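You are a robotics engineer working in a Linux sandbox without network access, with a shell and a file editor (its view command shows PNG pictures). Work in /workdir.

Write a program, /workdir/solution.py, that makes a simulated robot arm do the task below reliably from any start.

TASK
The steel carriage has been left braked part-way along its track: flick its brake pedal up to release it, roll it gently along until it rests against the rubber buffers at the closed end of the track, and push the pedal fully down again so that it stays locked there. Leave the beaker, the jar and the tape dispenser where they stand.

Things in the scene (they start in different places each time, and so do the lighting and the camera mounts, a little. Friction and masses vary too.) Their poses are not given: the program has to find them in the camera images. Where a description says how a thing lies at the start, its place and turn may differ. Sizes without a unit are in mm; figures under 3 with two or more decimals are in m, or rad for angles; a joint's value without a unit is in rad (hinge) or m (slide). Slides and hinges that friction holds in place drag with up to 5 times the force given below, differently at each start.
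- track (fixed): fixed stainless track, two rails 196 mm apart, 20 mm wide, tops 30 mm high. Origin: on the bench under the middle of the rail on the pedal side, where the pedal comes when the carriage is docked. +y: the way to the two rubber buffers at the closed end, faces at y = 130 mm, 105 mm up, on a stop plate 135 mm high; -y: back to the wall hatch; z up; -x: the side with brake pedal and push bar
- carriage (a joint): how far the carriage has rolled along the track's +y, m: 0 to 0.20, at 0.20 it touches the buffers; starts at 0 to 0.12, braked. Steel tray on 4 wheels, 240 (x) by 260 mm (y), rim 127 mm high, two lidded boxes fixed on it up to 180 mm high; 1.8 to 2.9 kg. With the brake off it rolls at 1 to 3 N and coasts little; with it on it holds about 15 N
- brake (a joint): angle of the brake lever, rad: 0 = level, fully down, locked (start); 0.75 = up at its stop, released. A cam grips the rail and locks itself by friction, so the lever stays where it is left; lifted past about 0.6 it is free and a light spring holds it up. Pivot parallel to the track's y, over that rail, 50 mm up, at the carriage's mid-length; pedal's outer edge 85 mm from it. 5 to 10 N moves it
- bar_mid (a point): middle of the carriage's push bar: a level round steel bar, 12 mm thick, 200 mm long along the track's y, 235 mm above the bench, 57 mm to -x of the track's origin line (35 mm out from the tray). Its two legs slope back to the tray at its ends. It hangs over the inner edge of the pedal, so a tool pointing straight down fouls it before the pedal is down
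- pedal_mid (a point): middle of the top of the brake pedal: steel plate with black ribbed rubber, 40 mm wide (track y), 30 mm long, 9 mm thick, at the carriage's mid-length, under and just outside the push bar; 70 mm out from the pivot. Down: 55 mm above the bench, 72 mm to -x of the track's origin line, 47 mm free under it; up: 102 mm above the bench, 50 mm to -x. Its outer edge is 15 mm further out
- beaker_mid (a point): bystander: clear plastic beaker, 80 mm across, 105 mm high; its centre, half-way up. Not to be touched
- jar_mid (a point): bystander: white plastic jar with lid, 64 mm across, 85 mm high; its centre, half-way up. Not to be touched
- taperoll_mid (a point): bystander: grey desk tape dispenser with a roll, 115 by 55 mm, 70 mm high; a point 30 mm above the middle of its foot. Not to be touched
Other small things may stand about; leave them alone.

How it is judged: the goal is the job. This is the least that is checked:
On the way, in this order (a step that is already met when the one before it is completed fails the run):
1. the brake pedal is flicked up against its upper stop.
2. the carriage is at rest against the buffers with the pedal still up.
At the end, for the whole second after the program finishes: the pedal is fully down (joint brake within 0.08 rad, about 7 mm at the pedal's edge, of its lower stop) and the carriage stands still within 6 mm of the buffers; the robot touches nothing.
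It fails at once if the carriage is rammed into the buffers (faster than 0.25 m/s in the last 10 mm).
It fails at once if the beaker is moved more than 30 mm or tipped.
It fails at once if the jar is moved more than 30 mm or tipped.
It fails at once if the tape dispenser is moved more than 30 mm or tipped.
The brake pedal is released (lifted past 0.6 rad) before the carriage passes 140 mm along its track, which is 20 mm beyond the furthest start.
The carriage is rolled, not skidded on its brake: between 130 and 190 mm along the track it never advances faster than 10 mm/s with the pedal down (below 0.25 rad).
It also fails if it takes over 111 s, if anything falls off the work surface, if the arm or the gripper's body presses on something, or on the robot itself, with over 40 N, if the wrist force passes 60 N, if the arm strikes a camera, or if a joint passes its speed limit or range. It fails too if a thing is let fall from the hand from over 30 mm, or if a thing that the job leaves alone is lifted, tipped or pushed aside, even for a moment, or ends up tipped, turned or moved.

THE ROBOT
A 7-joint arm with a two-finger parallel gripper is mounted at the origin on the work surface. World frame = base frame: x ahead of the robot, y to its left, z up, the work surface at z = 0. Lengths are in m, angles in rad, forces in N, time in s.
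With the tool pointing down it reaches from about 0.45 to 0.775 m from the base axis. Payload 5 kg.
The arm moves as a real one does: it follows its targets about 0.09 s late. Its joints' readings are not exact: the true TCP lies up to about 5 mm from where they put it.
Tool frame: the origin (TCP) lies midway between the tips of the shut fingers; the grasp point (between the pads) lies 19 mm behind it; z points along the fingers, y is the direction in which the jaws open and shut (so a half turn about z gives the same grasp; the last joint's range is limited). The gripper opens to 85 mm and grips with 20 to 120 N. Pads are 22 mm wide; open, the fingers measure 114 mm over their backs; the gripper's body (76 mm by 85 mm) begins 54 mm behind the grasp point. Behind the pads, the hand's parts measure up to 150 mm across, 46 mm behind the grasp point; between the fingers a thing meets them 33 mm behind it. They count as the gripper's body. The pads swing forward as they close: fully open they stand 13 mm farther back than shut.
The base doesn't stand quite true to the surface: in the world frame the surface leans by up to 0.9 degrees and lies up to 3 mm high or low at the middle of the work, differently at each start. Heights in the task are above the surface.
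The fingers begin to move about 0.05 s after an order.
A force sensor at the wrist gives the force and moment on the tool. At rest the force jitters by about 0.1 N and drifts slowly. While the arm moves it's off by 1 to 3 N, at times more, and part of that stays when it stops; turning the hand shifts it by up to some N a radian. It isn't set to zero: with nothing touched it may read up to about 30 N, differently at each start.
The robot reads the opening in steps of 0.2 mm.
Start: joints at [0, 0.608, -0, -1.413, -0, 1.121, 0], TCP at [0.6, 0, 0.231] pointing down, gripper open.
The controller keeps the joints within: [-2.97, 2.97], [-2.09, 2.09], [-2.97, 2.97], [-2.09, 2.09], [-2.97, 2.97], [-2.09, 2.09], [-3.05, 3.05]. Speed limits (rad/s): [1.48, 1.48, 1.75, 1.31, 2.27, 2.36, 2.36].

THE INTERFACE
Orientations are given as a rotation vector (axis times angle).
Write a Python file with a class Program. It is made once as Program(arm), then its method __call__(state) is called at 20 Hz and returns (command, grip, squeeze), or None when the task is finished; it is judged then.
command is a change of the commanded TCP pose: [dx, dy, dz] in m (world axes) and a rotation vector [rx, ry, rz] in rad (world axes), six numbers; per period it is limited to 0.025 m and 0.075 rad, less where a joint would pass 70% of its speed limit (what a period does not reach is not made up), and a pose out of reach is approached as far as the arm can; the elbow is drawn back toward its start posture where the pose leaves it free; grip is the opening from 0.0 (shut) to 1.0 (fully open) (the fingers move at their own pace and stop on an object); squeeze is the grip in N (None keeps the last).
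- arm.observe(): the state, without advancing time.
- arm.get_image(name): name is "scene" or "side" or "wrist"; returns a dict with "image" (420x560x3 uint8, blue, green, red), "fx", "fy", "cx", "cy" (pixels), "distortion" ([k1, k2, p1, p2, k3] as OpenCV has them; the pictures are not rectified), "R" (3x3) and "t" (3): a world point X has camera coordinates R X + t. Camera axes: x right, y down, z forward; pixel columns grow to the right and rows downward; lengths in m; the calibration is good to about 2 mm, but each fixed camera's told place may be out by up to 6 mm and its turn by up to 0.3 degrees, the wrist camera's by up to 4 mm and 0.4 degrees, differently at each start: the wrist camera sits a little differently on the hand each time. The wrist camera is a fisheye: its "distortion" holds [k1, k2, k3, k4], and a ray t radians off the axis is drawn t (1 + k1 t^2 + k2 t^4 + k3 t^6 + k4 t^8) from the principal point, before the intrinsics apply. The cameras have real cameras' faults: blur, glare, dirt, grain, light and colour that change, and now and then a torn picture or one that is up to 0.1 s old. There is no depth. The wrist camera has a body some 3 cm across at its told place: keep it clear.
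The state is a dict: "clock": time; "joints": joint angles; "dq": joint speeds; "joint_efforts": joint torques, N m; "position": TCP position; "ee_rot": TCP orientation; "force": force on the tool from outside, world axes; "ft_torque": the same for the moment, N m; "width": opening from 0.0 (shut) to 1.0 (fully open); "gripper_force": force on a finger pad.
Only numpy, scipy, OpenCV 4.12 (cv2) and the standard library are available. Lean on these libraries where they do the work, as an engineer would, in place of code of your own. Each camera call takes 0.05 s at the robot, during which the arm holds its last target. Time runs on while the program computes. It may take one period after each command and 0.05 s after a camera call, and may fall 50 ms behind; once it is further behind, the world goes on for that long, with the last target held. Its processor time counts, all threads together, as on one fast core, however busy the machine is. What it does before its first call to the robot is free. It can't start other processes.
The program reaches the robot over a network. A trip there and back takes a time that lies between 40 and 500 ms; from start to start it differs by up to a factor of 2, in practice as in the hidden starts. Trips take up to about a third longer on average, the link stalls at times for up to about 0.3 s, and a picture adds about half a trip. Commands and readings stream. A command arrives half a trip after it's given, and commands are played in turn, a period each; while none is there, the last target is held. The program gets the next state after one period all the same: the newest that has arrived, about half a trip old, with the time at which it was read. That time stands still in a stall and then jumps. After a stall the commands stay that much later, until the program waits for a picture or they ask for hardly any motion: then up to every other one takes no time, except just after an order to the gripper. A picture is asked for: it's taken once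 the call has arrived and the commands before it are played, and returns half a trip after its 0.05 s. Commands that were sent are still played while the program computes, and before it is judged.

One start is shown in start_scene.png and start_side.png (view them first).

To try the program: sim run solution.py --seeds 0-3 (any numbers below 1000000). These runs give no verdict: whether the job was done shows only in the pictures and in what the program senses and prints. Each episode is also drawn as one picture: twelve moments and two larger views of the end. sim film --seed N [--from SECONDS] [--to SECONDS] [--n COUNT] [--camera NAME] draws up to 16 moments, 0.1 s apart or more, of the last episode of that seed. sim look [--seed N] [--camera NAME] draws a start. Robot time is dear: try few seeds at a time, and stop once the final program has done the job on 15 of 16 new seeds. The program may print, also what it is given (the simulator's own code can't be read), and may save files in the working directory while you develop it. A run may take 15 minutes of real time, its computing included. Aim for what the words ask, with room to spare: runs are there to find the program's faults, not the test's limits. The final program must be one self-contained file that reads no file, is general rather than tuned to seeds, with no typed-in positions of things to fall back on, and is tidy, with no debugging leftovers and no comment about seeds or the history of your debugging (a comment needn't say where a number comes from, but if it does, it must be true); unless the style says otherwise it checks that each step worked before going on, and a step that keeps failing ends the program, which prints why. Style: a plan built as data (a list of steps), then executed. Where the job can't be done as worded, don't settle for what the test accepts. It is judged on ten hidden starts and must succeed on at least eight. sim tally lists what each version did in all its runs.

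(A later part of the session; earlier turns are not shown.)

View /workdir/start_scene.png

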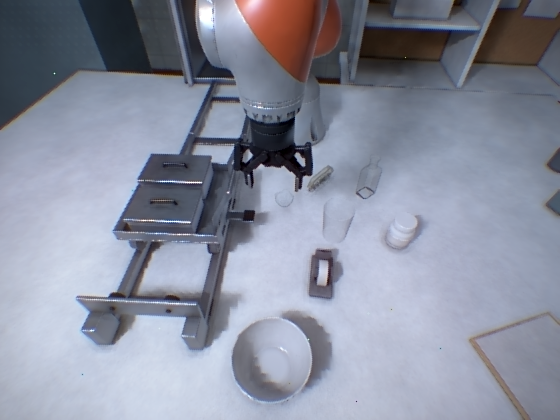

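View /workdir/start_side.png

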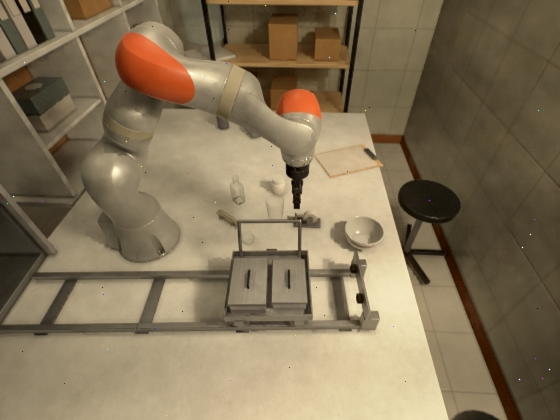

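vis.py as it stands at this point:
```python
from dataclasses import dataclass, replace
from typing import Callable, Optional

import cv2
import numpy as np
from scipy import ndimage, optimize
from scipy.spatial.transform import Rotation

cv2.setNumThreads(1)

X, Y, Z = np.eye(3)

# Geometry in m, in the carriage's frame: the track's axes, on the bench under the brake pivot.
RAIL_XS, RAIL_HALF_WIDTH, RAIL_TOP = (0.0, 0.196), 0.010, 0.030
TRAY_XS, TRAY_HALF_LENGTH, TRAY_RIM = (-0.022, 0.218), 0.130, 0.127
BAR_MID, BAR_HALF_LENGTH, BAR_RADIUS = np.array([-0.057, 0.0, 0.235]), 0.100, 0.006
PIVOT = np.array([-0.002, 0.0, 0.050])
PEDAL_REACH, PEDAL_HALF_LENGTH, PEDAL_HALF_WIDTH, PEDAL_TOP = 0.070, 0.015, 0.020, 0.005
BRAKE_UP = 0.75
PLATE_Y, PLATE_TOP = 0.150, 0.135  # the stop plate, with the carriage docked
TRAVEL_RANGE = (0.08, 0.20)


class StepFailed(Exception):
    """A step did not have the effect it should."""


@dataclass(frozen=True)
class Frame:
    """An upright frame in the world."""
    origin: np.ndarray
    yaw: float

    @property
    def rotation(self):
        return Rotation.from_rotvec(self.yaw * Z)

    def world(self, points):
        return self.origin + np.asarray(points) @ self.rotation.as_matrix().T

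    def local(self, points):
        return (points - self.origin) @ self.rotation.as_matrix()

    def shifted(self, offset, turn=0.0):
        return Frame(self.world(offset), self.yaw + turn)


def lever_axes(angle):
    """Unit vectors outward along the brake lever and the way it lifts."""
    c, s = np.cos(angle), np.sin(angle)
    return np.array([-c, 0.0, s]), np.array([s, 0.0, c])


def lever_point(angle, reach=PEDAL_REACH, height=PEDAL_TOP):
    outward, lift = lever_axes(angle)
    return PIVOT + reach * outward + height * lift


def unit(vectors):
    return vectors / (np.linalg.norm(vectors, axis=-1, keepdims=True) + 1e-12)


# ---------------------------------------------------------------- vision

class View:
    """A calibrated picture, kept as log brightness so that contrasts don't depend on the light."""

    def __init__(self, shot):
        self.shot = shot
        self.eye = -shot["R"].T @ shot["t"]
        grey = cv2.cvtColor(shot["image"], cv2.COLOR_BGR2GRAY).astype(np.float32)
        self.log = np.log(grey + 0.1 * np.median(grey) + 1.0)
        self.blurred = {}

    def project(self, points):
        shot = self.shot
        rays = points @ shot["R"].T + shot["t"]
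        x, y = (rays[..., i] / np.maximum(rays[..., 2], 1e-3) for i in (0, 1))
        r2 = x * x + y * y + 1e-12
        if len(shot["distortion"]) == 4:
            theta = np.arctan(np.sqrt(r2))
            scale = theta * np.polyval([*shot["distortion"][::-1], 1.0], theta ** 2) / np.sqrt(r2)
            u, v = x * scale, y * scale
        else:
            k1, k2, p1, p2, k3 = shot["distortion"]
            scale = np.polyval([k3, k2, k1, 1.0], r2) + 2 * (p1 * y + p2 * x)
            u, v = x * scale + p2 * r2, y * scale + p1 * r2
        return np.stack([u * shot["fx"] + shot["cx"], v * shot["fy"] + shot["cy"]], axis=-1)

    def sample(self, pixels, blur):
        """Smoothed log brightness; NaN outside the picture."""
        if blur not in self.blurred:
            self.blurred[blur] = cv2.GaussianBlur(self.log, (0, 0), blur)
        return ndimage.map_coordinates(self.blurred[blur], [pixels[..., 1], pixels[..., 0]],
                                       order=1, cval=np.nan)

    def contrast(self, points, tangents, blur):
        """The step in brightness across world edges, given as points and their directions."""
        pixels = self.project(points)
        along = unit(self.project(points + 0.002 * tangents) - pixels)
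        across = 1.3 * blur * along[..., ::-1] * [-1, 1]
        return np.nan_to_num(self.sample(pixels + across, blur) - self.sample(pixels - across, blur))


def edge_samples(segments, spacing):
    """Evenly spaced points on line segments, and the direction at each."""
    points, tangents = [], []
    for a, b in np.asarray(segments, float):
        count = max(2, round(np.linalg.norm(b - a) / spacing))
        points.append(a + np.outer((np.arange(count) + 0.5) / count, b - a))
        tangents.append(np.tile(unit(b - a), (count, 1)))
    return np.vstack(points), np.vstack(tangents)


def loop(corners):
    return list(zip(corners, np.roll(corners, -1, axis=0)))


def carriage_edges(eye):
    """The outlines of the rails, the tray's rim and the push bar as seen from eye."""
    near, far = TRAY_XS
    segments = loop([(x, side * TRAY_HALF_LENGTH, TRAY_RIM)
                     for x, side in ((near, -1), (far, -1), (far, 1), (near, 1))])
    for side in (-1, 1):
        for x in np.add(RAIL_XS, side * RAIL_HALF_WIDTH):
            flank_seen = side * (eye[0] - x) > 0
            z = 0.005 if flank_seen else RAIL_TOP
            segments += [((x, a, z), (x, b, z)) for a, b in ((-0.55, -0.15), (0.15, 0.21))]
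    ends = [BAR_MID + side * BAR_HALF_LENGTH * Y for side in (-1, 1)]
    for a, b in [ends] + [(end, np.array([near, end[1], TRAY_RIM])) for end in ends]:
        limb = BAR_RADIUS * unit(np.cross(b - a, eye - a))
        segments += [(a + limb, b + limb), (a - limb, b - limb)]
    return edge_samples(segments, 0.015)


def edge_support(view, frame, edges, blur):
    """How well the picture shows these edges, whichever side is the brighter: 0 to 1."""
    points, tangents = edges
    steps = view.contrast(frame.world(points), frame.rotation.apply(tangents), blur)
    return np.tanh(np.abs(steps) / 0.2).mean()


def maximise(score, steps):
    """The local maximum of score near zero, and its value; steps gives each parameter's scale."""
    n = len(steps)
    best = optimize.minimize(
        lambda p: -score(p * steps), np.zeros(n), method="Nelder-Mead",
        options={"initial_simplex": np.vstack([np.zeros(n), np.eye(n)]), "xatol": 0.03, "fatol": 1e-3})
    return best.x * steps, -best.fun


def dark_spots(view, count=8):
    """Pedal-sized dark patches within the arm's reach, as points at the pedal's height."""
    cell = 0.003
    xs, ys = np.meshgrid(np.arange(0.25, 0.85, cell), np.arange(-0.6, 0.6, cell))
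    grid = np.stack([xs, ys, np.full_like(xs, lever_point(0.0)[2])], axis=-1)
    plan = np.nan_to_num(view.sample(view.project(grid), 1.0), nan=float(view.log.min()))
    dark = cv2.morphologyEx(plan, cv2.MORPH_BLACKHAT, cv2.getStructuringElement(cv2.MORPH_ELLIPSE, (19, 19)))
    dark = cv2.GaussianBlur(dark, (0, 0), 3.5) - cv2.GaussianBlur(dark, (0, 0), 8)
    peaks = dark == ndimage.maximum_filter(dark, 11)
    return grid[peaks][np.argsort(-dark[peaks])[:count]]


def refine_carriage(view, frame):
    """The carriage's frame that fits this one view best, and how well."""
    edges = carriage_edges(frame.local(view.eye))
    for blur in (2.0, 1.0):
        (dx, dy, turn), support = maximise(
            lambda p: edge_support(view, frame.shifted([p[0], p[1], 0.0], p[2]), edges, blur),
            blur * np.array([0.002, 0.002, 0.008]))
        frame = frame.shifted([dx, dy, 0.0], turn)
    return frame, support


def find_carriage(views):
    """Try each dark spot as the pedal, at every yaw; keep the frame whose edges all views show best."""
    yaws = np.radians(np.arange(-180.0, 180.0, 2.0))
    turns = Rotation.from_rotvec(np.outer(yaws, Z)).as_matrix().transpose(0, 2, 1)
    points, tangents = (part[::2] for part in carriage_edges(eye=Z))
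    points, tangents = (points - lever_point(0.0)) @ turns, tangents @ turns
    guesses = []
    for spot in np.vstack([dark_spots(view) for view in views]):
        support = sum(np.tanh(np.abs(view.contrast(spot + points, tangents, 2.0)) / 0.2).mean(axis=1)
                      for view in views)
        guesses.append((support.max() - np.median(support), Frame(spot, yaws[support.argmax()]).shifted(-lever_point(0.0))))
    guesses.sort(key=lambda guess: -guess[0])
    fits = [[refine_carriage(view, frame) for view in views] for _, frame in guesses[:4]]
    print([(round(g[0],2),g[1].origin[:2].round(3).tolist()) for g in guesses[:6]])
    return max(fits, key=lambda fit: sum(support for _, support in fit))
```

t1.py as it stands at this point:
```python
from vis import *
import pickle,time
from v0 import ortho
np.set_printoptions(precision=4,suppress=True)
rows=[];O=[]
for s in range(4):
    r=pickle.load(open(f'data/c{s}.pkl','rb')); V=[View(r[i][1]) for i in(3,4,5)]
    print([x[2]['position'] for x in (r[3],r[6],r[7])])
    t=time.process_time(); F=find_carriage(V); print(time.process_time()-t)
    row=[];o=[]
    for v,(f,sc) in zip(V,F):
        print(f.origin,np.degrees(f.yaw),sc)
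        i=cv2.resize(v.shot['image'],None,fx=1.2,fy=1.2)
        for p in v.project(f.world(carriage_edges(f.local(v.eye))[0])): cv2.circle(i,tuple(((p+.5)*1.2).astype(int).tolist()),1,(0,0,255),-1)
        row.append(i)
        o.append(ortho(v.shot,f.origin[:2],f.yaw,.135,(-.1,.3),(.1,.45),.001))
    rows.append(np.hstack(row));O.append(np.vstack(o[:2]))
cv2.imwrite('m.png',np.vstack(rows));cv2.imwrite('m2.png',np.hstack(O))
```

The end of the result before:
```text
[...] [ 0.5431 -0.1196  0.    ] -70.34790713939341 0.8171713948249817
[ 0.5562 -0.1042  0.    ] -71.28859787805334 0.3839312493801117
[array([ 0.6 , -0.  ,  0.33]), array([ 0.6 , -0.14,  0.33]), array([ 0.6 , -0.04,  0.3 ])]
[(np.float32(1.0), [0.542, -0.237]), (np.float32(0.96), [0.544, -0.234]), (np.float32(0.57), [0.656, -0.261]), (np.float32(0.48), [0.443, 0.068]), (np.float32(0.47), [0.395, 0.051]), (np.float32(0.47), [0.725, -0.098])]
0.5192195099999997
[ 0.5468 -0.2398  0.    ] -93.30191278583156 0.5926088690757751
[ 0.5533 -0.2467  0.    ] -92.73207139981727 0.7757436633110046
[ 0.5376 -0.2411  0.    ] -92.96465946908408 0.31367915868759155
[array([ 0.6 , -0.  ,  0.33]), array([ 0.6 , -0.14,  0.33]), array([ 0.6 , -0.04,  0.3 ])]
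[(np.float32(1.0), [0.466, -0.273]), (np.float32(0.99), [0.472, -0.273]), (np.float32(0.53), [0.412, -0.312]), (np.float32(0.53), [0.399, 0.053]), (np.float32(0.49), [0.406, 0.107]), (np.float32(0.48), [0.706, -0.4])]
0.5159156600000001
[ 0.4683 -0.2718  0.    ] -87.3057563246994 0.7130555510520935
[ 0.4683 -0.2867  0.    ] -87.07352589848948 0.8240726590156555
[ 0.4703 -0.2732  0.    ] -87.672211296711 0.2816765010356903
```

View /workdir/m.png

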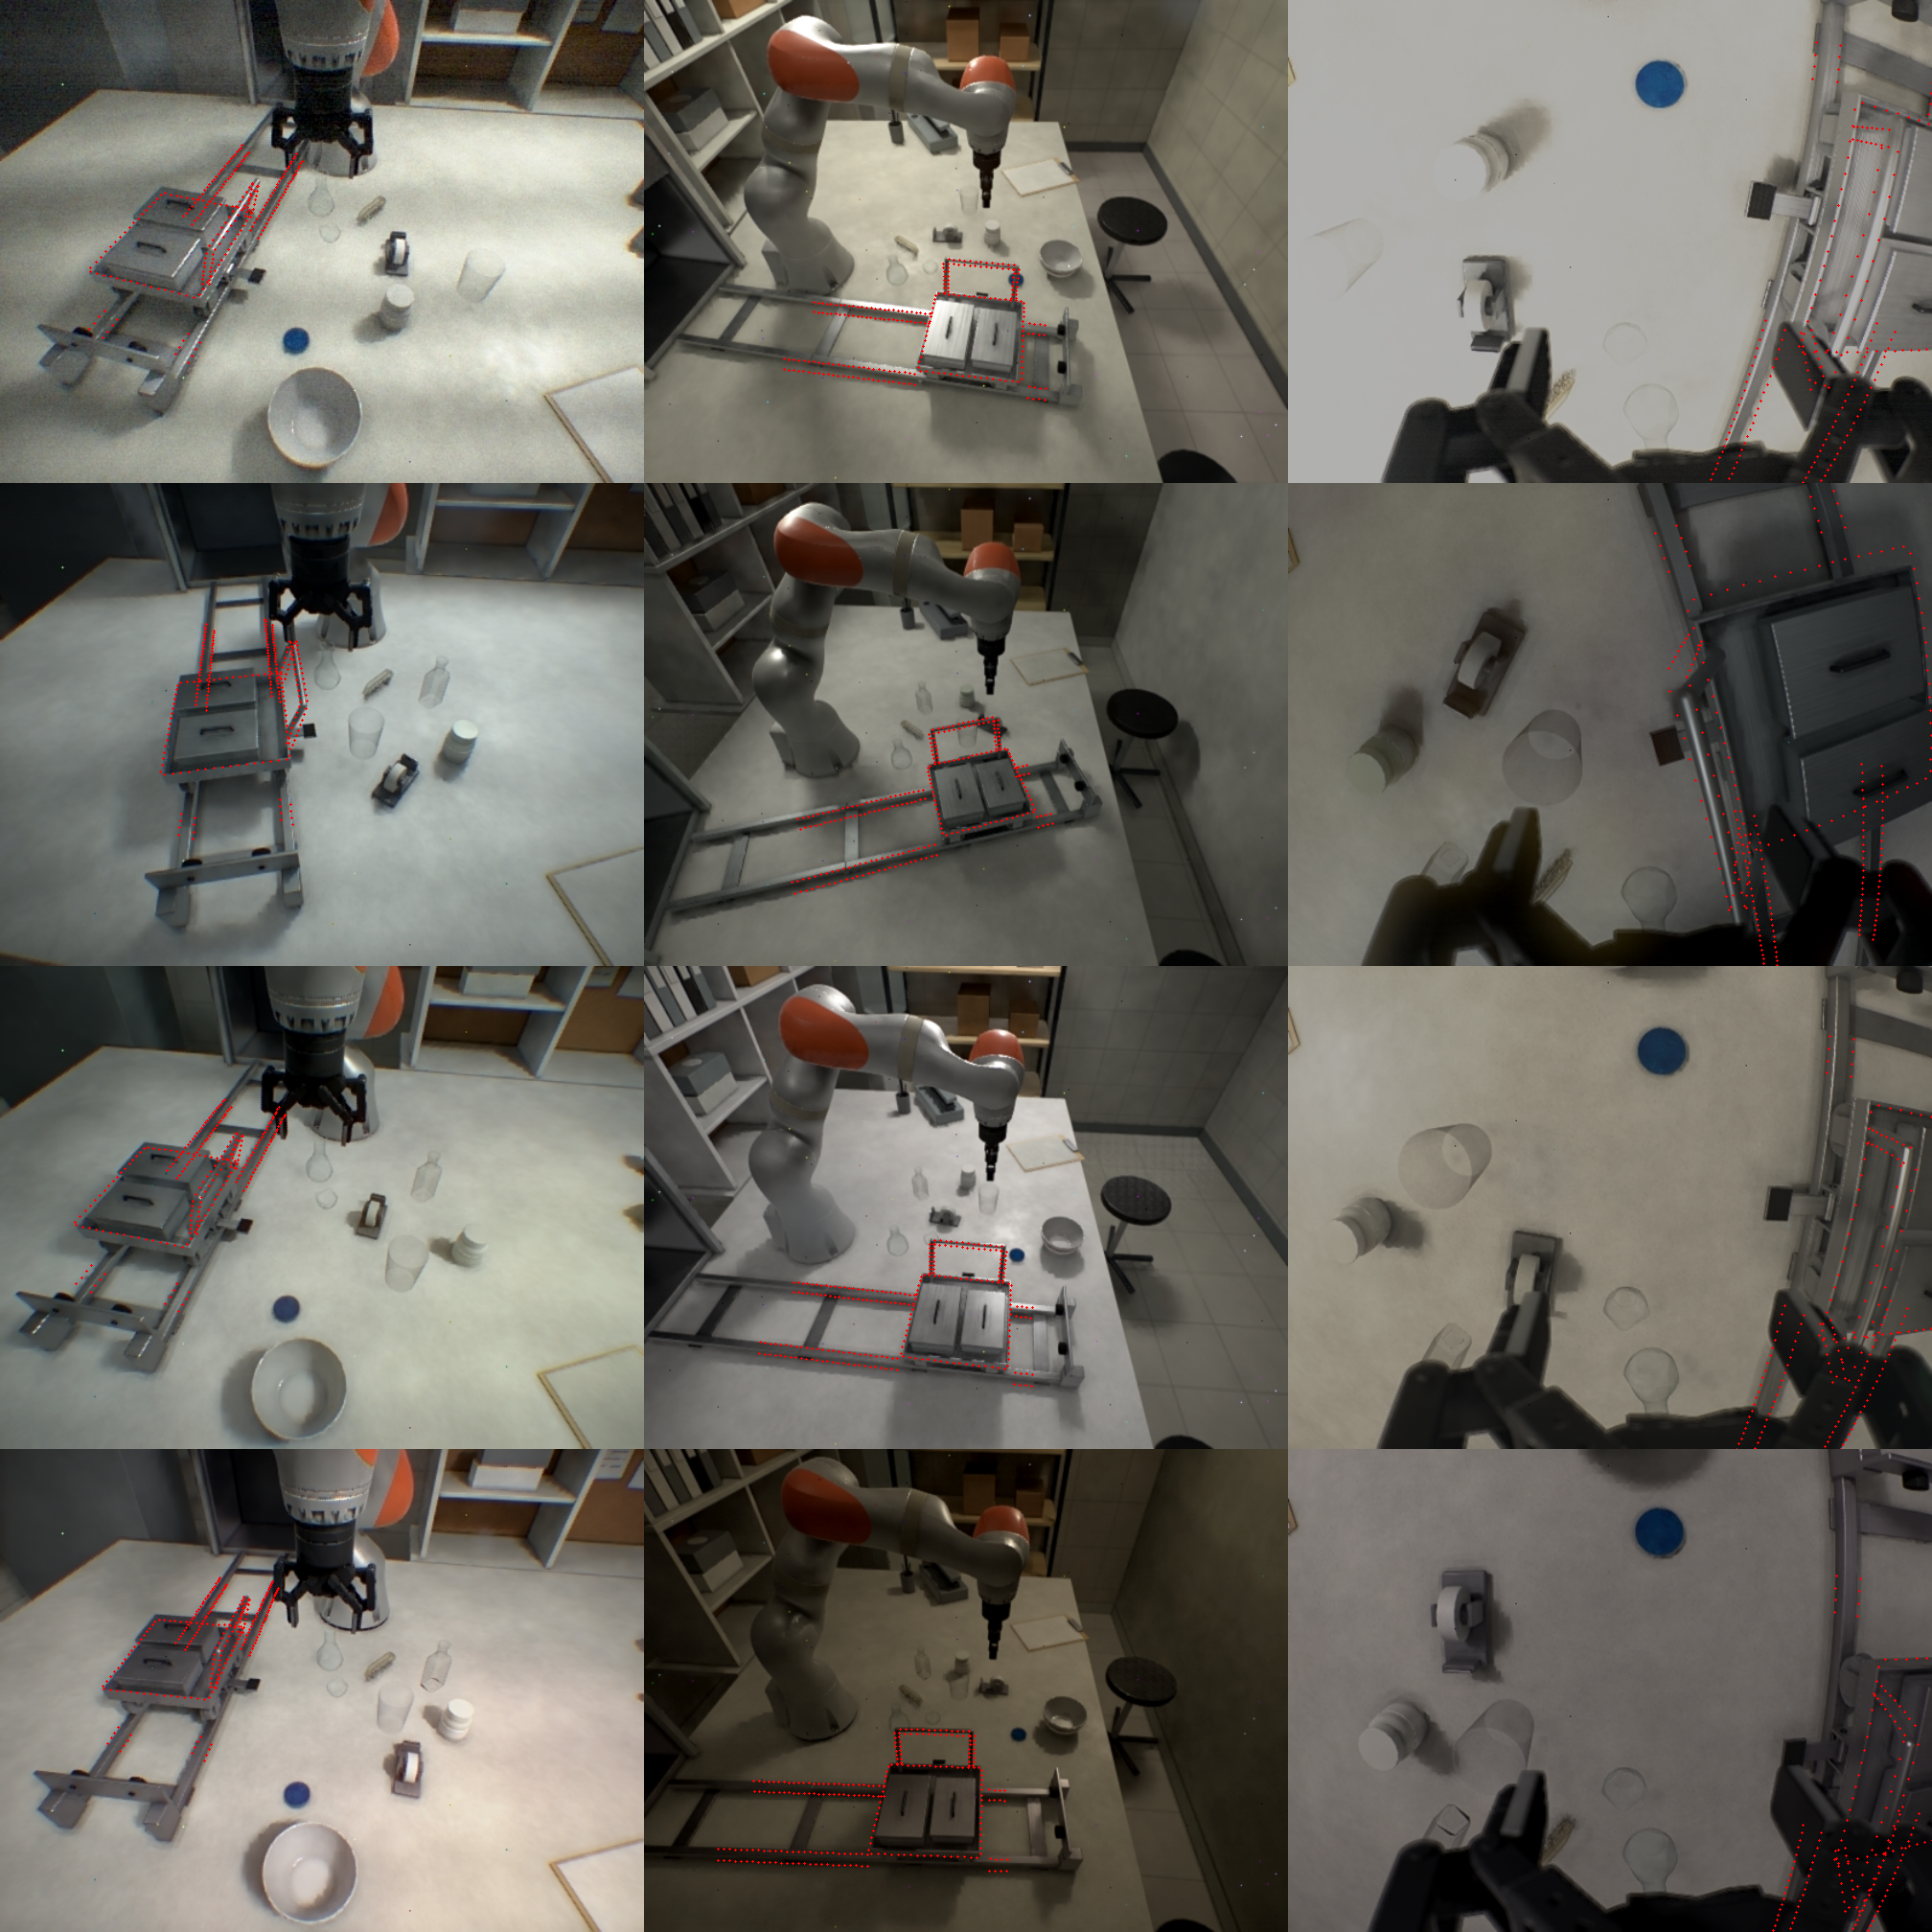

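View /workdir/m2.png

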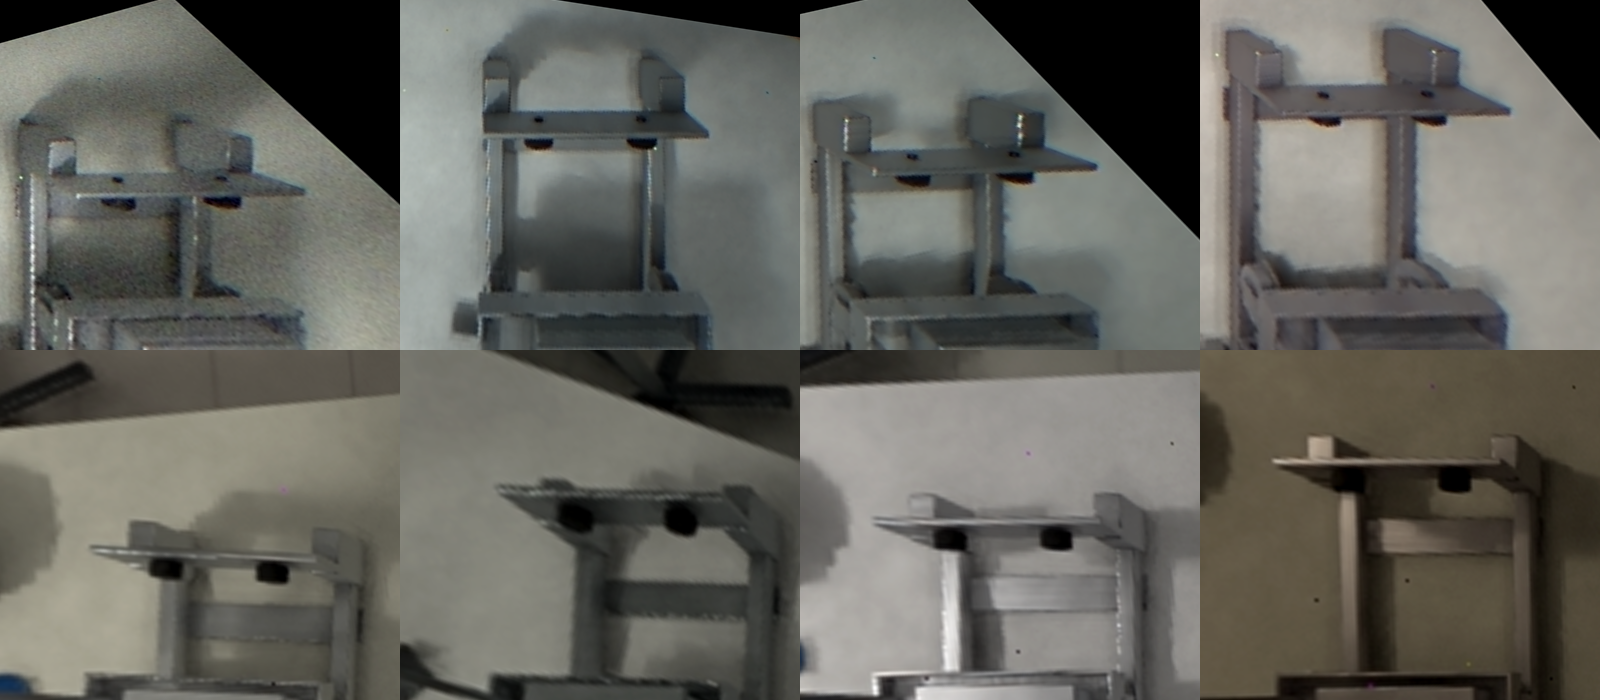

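```bash
cd /workdir; python3 - <<'E'
s=open('vis.py').read()
s=s[:s.index('def edge_samples')]
s=s.replace('''TRAY_XS, TRAY_HALF_LENGTH, TRAY_RIM = (-0.022, 0.218), 0.130, 0.127''','''TRAY_XS, TRAY_HALF_LENGTH, TRAY_FLOOR, TRAY_RIM = (-0.022, 0.218), 0.130, 0.100, 0.127''')
s=s.replace('''PLATE_Y, PLATE_TOP = 0.150, 0.135  # the stop plate, with the carriage docked''','''RUBBER_THICKNESS = 0.004
BUFFER_MIDS = np.array([[0.043, 0.138, 0.105], [0.153, 0.138, 0.105]])  # with the carriage docked''')
s=s.replace('"""The step in brightness across world edges, given as points and their directions."""','"""How much brighter it is to the right of world edges than to their left."""')
s+='''def outline(segments, eye, spacing):
    """Points and directions along (start, end, outward) segments, with the body on the left from eye."""
    points, tangents = [], []
    for a, b, outward in segments:
        count = max(2, round(np.linalg.norm(b - a) / spacing))
        sense = np.sign(np.cross(outward, b - a) @ (eye - a))
        points.append(a + np.outer((np.arange(count) + 0.5) / count, b - a))
        tangents.append(np.tile(sense * unit(b - a), (count, 1)))
    return np.vstack(points), np.vstack(tangents)


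def slab_flanks(top, across, along, depth, eye):
    """Two opposite silhouette edges of a slab, given by its top's middle, half sizes and depth."""
    segments = []
    for outward in (across, -across):
        middle = top + outward
        if outward @ (eye - middle) > 0:
            middle = middle + depth
        segments.append((middle - along, middle + along, outward))
    return segments


def rod_limbs(a, b, eye):
    """The silhouette edges of a piece of the push bar."""
    limb = BAR_RADIUS * unit(np.cross(b - a, eye - a))
    return [(a + limb, b + limb, limb), (a - limb, b - limb, -limb)]


def carriage_outline(eye):
    """The silhouettes of the tray, the push bar and the rails on either side of them."""
    top, depth = np.array([np.mean(TRAY_XS), 0.0, TRAY_RIM]), (TRAY_FLOOR - TRAY_RIM) * Z
    across, along = np.ptp(TRAY_XS) / 2 * X, TRAY_HALF_LENGTH * Y
    segments = slab_flanks(top, across, along, depth, eye) + slab_flanks(top, along, across, depth, eye)
    for x in RAIL_XS:
        for y, half_length in ((-0.35, 0.20), (0.18, 0.03)):
            segments += slab_flanks(np.array([x, y, RAIL_TOP]), RAIL_HALF_WIDTH * X, half_length * Y,
                                    -RAIL_DEPTH * Z, eye)
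    ends = BAR_MID - BAR_HALF_LENGTH * Y, BAR_MID + BAR_HALF_LENGTH * Y
    segments += rod_limbs(*ends, eye)
    for end in ends:
        segments += rod_limbs(end, np.array([TRAY_XS[0], end[1], TRAY_RIM]), eye)
    return outline(segments, eye, 0.015)


def pedal_outline(eye, angle):
    """The silhouette of the pedal's black rubber."""
    outward, lift = lever_axes(angle)
    top, depth = lever_point(angle), -RUBBER_THICKNESS * lift
    across, along = PEDAL_HALF_WIDTH * Y, PEDAL_HALF_LENGTH * outward
    return outline(slab_flanks(top, across, along, depth, eye) + slab_flanks(top, along, across, depth, eye),
                   eye, 0.003)


def support(view, points, tangents, blur, full_contrast=0.2):
    """How well a view shows a dark body with this outline, up to 1; leading axes are candidates."""
    return np.tanh(view.contrast(points, tangents, blur) / full_contrast).mean(axis=-1)


def turned(vectors, yaws):
    """Copies of vectors, one turned about z by each yaw."""
    return vectors @ Rotation.from_rotvec(np.outer(yaws, Z)).as_matrix().transpose(0, 2, 1)


def search(score, spans, steps):
    """Maximise score(rows of parameters, blur) on a grid about zero, then polish: parameters, score."""
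    axes = [np.arange(-span, span + step / 2, step) for span, step in zip(spans, steps)]
    grid = np.stack(np.meshgrid(*axes), axis=-1).reshape(-1, len(axes))
    start = grid[np.argmax(score(grid, 1.5))] / steps
    best = optimize.minimize(
        lambda p: -score((p * steps)[None], 0.9)[0], start, method="Nelder-Mead",
        options={"initial_simplex": np.vstack([start, start + 0.5 * np.eye(len(axes))]),
                 "xatol": 0.02, "fatol": 1e-3})
    return best.x * steps, -best.fun


def dark_spots(view, count=8):
    """Pedal-sized dark patches in front of the arm, as points at the pedal's height."""
    xs, ys = np.meshgrid(np.arange(0.25, 0.85, 0.003), np.arange(-0.6, 0.6, 0.003))
    grid = np.stack([xs, ys, np.full_like(xs, lever_point(0.0)[2])], axis=-1)
    plan = np.nan_to_num(view.sample(view.project(grid), 0.9), nan=float(view.log.min()))
    dark = cv2.morphologyEx(plan, cv2.MORPH_BLACKHAT, cv2.getStructuringElement(cv2.MORPH_ELLIPSE, (19, 19)))
    dark = cv2.GaussianBlur(dark, (0, 0), 3.5) - cv2.GaussianBlur(dark, (0, 0), 8)
    peaks = dark == ndimage.maximum_filter(dark, 11)
    return grid[peaks][np.argsort(-dark[peaks])[:count]]


def guess_carriage(views):
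    """Try each dark spot as the pedal, at every yaw; keep the frame that all views agree with best."""
    yaws = np.radians(np.arange(-180.0, 180.0, 2.0))
    points, tangents = (part[::2] for part in carriage_outline(eye=Z))
    points, tangents = turned(points - lever_point(0.0), yaws), turned(tangents, yaws)
    spots = np.vstack([dark_spots(view) for view in views])
    scores = np.array([sum(support(view, spot + points, tangents, 2.5) for view in views) for spot in spots])
    spot, yaw = np.unravel_index(scores.argmax(), scores.shape)
    print(np.sort(scores.max(1))[::-1][:6].round(2)) #DBG
    return Frame(spots[spot], yaws[yaw]).shifted(-lever_point(0.0))


def fit_carriage(view, frame):
    """The carriage's frame near the given one that fits a view best, and its support."""
    points, tangents = carriage_outline(frame.local(view.eye))

    def score(rows, blur):
        origins, yaws = frame.world(rows * [1, 1, 0]), frame.yaw + rows[:, 2]
        return support(view, origins[:, None] + turned(points, yaws), turned(tangents, yaws), blur)

    (dx, dy, turn), quality = search(score, [0.015, 0.015, 0.05], [0.003, 0.003, 0.01])
    return frame.shifted([dx, dy, 0.0], turn), quality


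def fit_travel(view, frame):
    """How far the carriage is from the two black buffers, and how dark the paler of them is."""
    travels = np.arange(-0.02, FULL_TRAVEL + 0.03, 0.001)
    mids = BUFFER_MIDS + travels[:, None, None] * Y

    def brightness(offset):
        return view.sample(view.project(frame.world(mids + offset)), 1.5)

    darkness = np.nan_to_num((brightness(0.03 * X) + brightness(-0.03 * X)) / 2 - brightness(0.0)).min(axis=1)
    peak = darkness.argmax()
    core = (darkness >= 0.6 * darkness[peak]) & (np.abs(travels - travels[peak]) < 0.015)
    core[peak] = True
    return travels[core].mean(), darkness[peak]


def fit_pedal(views, frame, angle, spans):
    """Shift frame, by up to spans along its first two or all three axes, onto the pedal in the views."""
    outlines = [pedal_outline(frame.local(view.eye), angle) for view in views]
    axes = np.eye(3)[:len(spans)]

    def score(rows, blur):
        shifts = (rows @ axes)[:, None]
        return np.mean([support(view, frame.world(points + shifts), frame.rotation.apply(tangents), blur, 0.6)
                        for view, (points, tangents) in zip(views, outlines)], axis=0)

    shift, quality = search(score, spans, [0.0015] * len(spans))
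    return frame.shifted(shift @ axes), quality


def fit_brake(view, frame):
    """The brake's angle, how far along the track the pedal is from frame, and the fit's support."""
    eye = frame.local(view.eye)

    def score(rows, blur):
        angles, index = np.unique(rows[:, 0], return_inverse=True)
        outlines = np.array([pedal_outline(eye, BRAKE_UP / 2 + angle) for angle in angles])[index]
        points = frame.world(outlines[:, 0] + rows[:, 1, None, None] * Y)
        return support(view, points, outlines[:, 1] @ frame.rotation.as_matrix().T, blur, 0.6)

    (angle, shift), quality = search(score, [0.5, 0.021], [0.02, 0.0015])
    return BRAKE_UP / 2 + angle, shift, quality
'''
s=s.replace("TRAVEL_RANGE = (0.08, 0.20)","FULL_TRAVEL = 0.20").replace("RAIL_XS, RAIL_HALF_WIDTH, RAIL_TOP = (0.0, 0.196), 0.010, 0.030","RAIL_XS, RAIL_HALF_WIDTH, RAIL_TOP, RAIL_DEPTH = (0.0, 0.196), 0.010, 0.030, 0.025")
open('vis.py','w').write(s)
E
cat > t1.py <<'E'
from vis import *
import pickle,time
np.set_printoptions(precision=4,suppress=True)
rows=[]
for s in range(4):
    r=pickle.load(open(f'data/c{s}.pkl','rb')); V=[View(r[i][1]) for i in(3,4,5)]
    t=time.process_time(); G=guess_carriage(V); print(time.process_time()-t,G)
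    row=[]
    for k in (3,4,6,2,5,9):
        v=View(r[k][1]); f,sc=fit_carriage(v,G); fp,q=fit_pedal([v],f,0,[.018,.018])
        print(r[k][0],f.origin,round(np.degrees(f.yaw),2),np.array([sc,*fit_travel(v,f)]),fp.origin,np.array([q,*fit_brake(v,fp)]))
        i=cv2.resize(v.shot['image'],None,fx=1.2,fy=1.2)
        for p in v.project(np.vstack([f.world(carriage_outline(f.local(v.eye))[0]),f.world(BUFFER_MIDS+Y*fit_travel(v,f)[0])])): cv2.circle(i,tuple(((p+.5)*1.2).astype(int).tolist()),1,(0,0,255),-1)
        row.append(i)
    rows.append(np.hstack(row[:3]))
cv2.imwrite('m.png',np.vstack(rows))
E
python3 t1.py
```

View /workdir/m.png

```text
[0.6  0.56 0.34 0.3  0.22 0.21]
0.28662615 Frame(origin=array([ 0.5815, -0.2126,  0.    ]), yaw=np.float64(-1.6755160819145565))
scene [ 0.5659 -0.2293  0.    ] -100.03 [0.36   0.2235 0.0225] [ 0.5745 -0.2161  0.    ] [0.7596 0.0044 0.0002 0.7598]
side [ 0.5798 -0.2261  0.    ] -96.96 [0.5761 0.1015 1.5951] [ 0.5801 -0.2175  0.    ] [0.3931 0.0059 0.     0.3937]
wrist [ 0.5707 -0.2231  0.    ] -97.72 [ 0.2603 -0.0105  0.0089] [ 0.5768 -0.2125  0.    ] [ 0.6321 -0.2729 -0.0043  0.7488]
wrist [ 0.5714 -0.2204  0.    ] -92.66 [ 0.0662 -0.013   0.    ] [ 0.5846 -0.2171  0.    ] [ 0.4157 -0.1601 -0.0035  0.5072]
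wrist [ 0.5698 -0.2035  0.    ] -95.8 [0.2054 0.009  0.    ] [ 0.5796 -0.2152  0.    ] [ 0.5016 -0.1531 -0.002   0.5642]
wrist [ 0.5775 -0.2234  0.    ] -98.0 [ 0.1291 -0.013   0.    ] [ 0.5796 -0.2126  0.    ] [ 0.6599 -0.2406 -0.0012  0.766 ]
[0.87 0.83 0.39 0.32 0.31 0.29]
0.30113422999999995 Frame(origin=array([ 0.5542, -0.1105,  0.    ]), yaw=np.float64(-1.2566370614359172))
scene [ 0.5305 -0.1214  0.    ] -72.66 [0.5527 0.1775 1.1967] [ 0.5491 -0.1122  0.    ] [ 0.875  -0.0902 -0.0052  0.8822]
side [ 0.547  -0.1289  0.    ] -72.28 [0.6711 0.159  1.3483] [ 0.5063 -0.136   0.    ] [ 0.4735 -0.0081  0.0001  0.4746]
wrist [ 0.5414 -0.115   0.    ] -73.78 [ 0.2451 -0.02    0.0475] [ 0.5363 -0.1099  0.    ] [ 0.7636 -0.0216 -0.0005  0.7705]
wrist [ 0.5464 -0.0999  0.    ] -72.37 [ 0.1719 -0.0124  0.    ] [ 0.5401 -0.1104  0.    ] [ 0.7137 -0.1687 -0.007   0.7742]
wrist [ 0.5364 -0.1191  0.    ] -72.67 [ 0.2298 -0.0145  0.1219] [ 0.5386 -0.1103  0.    ] [ 0.7145 -0.1714 -0.0052  0.7518]
wrist [ 0.5468 -0.1184  0.    ] -72.71 [0.2102 0.1585 1.2315] [ 0.5432 -0.1134  0.    ] [ 0.7479 -0.0231 -0.0003  0.7588]
[0.75 0.72 0.38 0.3  0.23 0.21]
0.2782024599999997 Frame(origin=array([ 0.5445, -0.237 ,  0.    ]), yaw=np.float64(-1.6057029118347832))
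scene [ 0.53   -0.2512  0.    ] -95.18 [ 0.39   -0.02    0.0076] [ 0.5414 -0.235   0.    ] [0.8012 0.0017 0.0001 0.8012]
side [ 0.553  -0.2479  0.    ] -92.78 [0.6941 0.129  1.2316] [ 0.5528 -0.2412  0.    ] [ 0.5691  0.0143 -0.0001  0.571 ]
wrist [ 0.5358 -0.2498  0.    ] -92.1 [ 0.2943 -0.0145  0.0081] [ 0.5434 -0.2396  0.    ] [ 0.6936 -0.0889 -0.002   0.7114]
wrist [ 0.5362 -0.2384  0.    ] -92.4 [ 0.0713 -0.013   0.    ] [ 0.544 -0.237  0.   ] [ 0.5472 -0.0016 -0.      0.5473]
wrist [ 0.5379 -0.2493  0.    ] -94.11 [ 0.1717 -0.013   0.    ] [ 0.5406 -0.238   0.    ] [ 0.6267 -0.0023 -0.0001  0.6269]
wrist [ 0.5508 -0.2252  0.    ] -91.77 [ 0.0955 -0.013   0.    ] [ 0.5443 -0.2378  0.    ] [ 0.6298 -0.3421 -0.0046  0.7635]
[0.9  0.81 0.28 0.27 0.22 0.21]
0.2692708099999992 Frame(origin=array([ 0.4655, -0.273 ,  0.    ]), yaw=np.float64(-1.53588974175501))
scene [ 0.4465 -0.2848  0.    ] -89.37 [ 0.4306 -0.0165  0.0442] [ 0.467  -0.2723  0.    ] [0.7818 0.0008 0.0001 0.7818]
side [ 0.4661 -0.2875  0.    ] -87.11 [0.7515 0.191  1.3251] [ 0.4669 -0.2658  0.    ] [ 0.4681 -0.1007 -0.0012  0.4814]
wrist [ 0.4623 -0.2592  0.    ] -86.69 [0.2031 0.1791 0.6745] [ 0.4645 -0.2737  0.    ] [ 0.7626 -0.0119 -0.0005  0.7642]
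wrist [ 0.4729 -0.2596  0.    ] -90.74 [ 0.0576 -0.013   0.    ] [ 0.4576 -0.2711  0.    ] [0.2958 0.0017 0.0001 0.2958]
wrist [ 0.4648 -0.2733  0.    ] -87.5 [ 0.1232 -0.0108  0.    ] [ 0.4632 -0.2725  0.    ] [0.5273 0.0024 0.0001 0.5275]
wrist [ 0.4588 -0.2588  0.    ] -86.87 [ 0.0384 -0.013   0.    ] [ 0.465  -0.2767  0.    ] [ 0.7082 -0.0196 -0.0006  0.7122]
```

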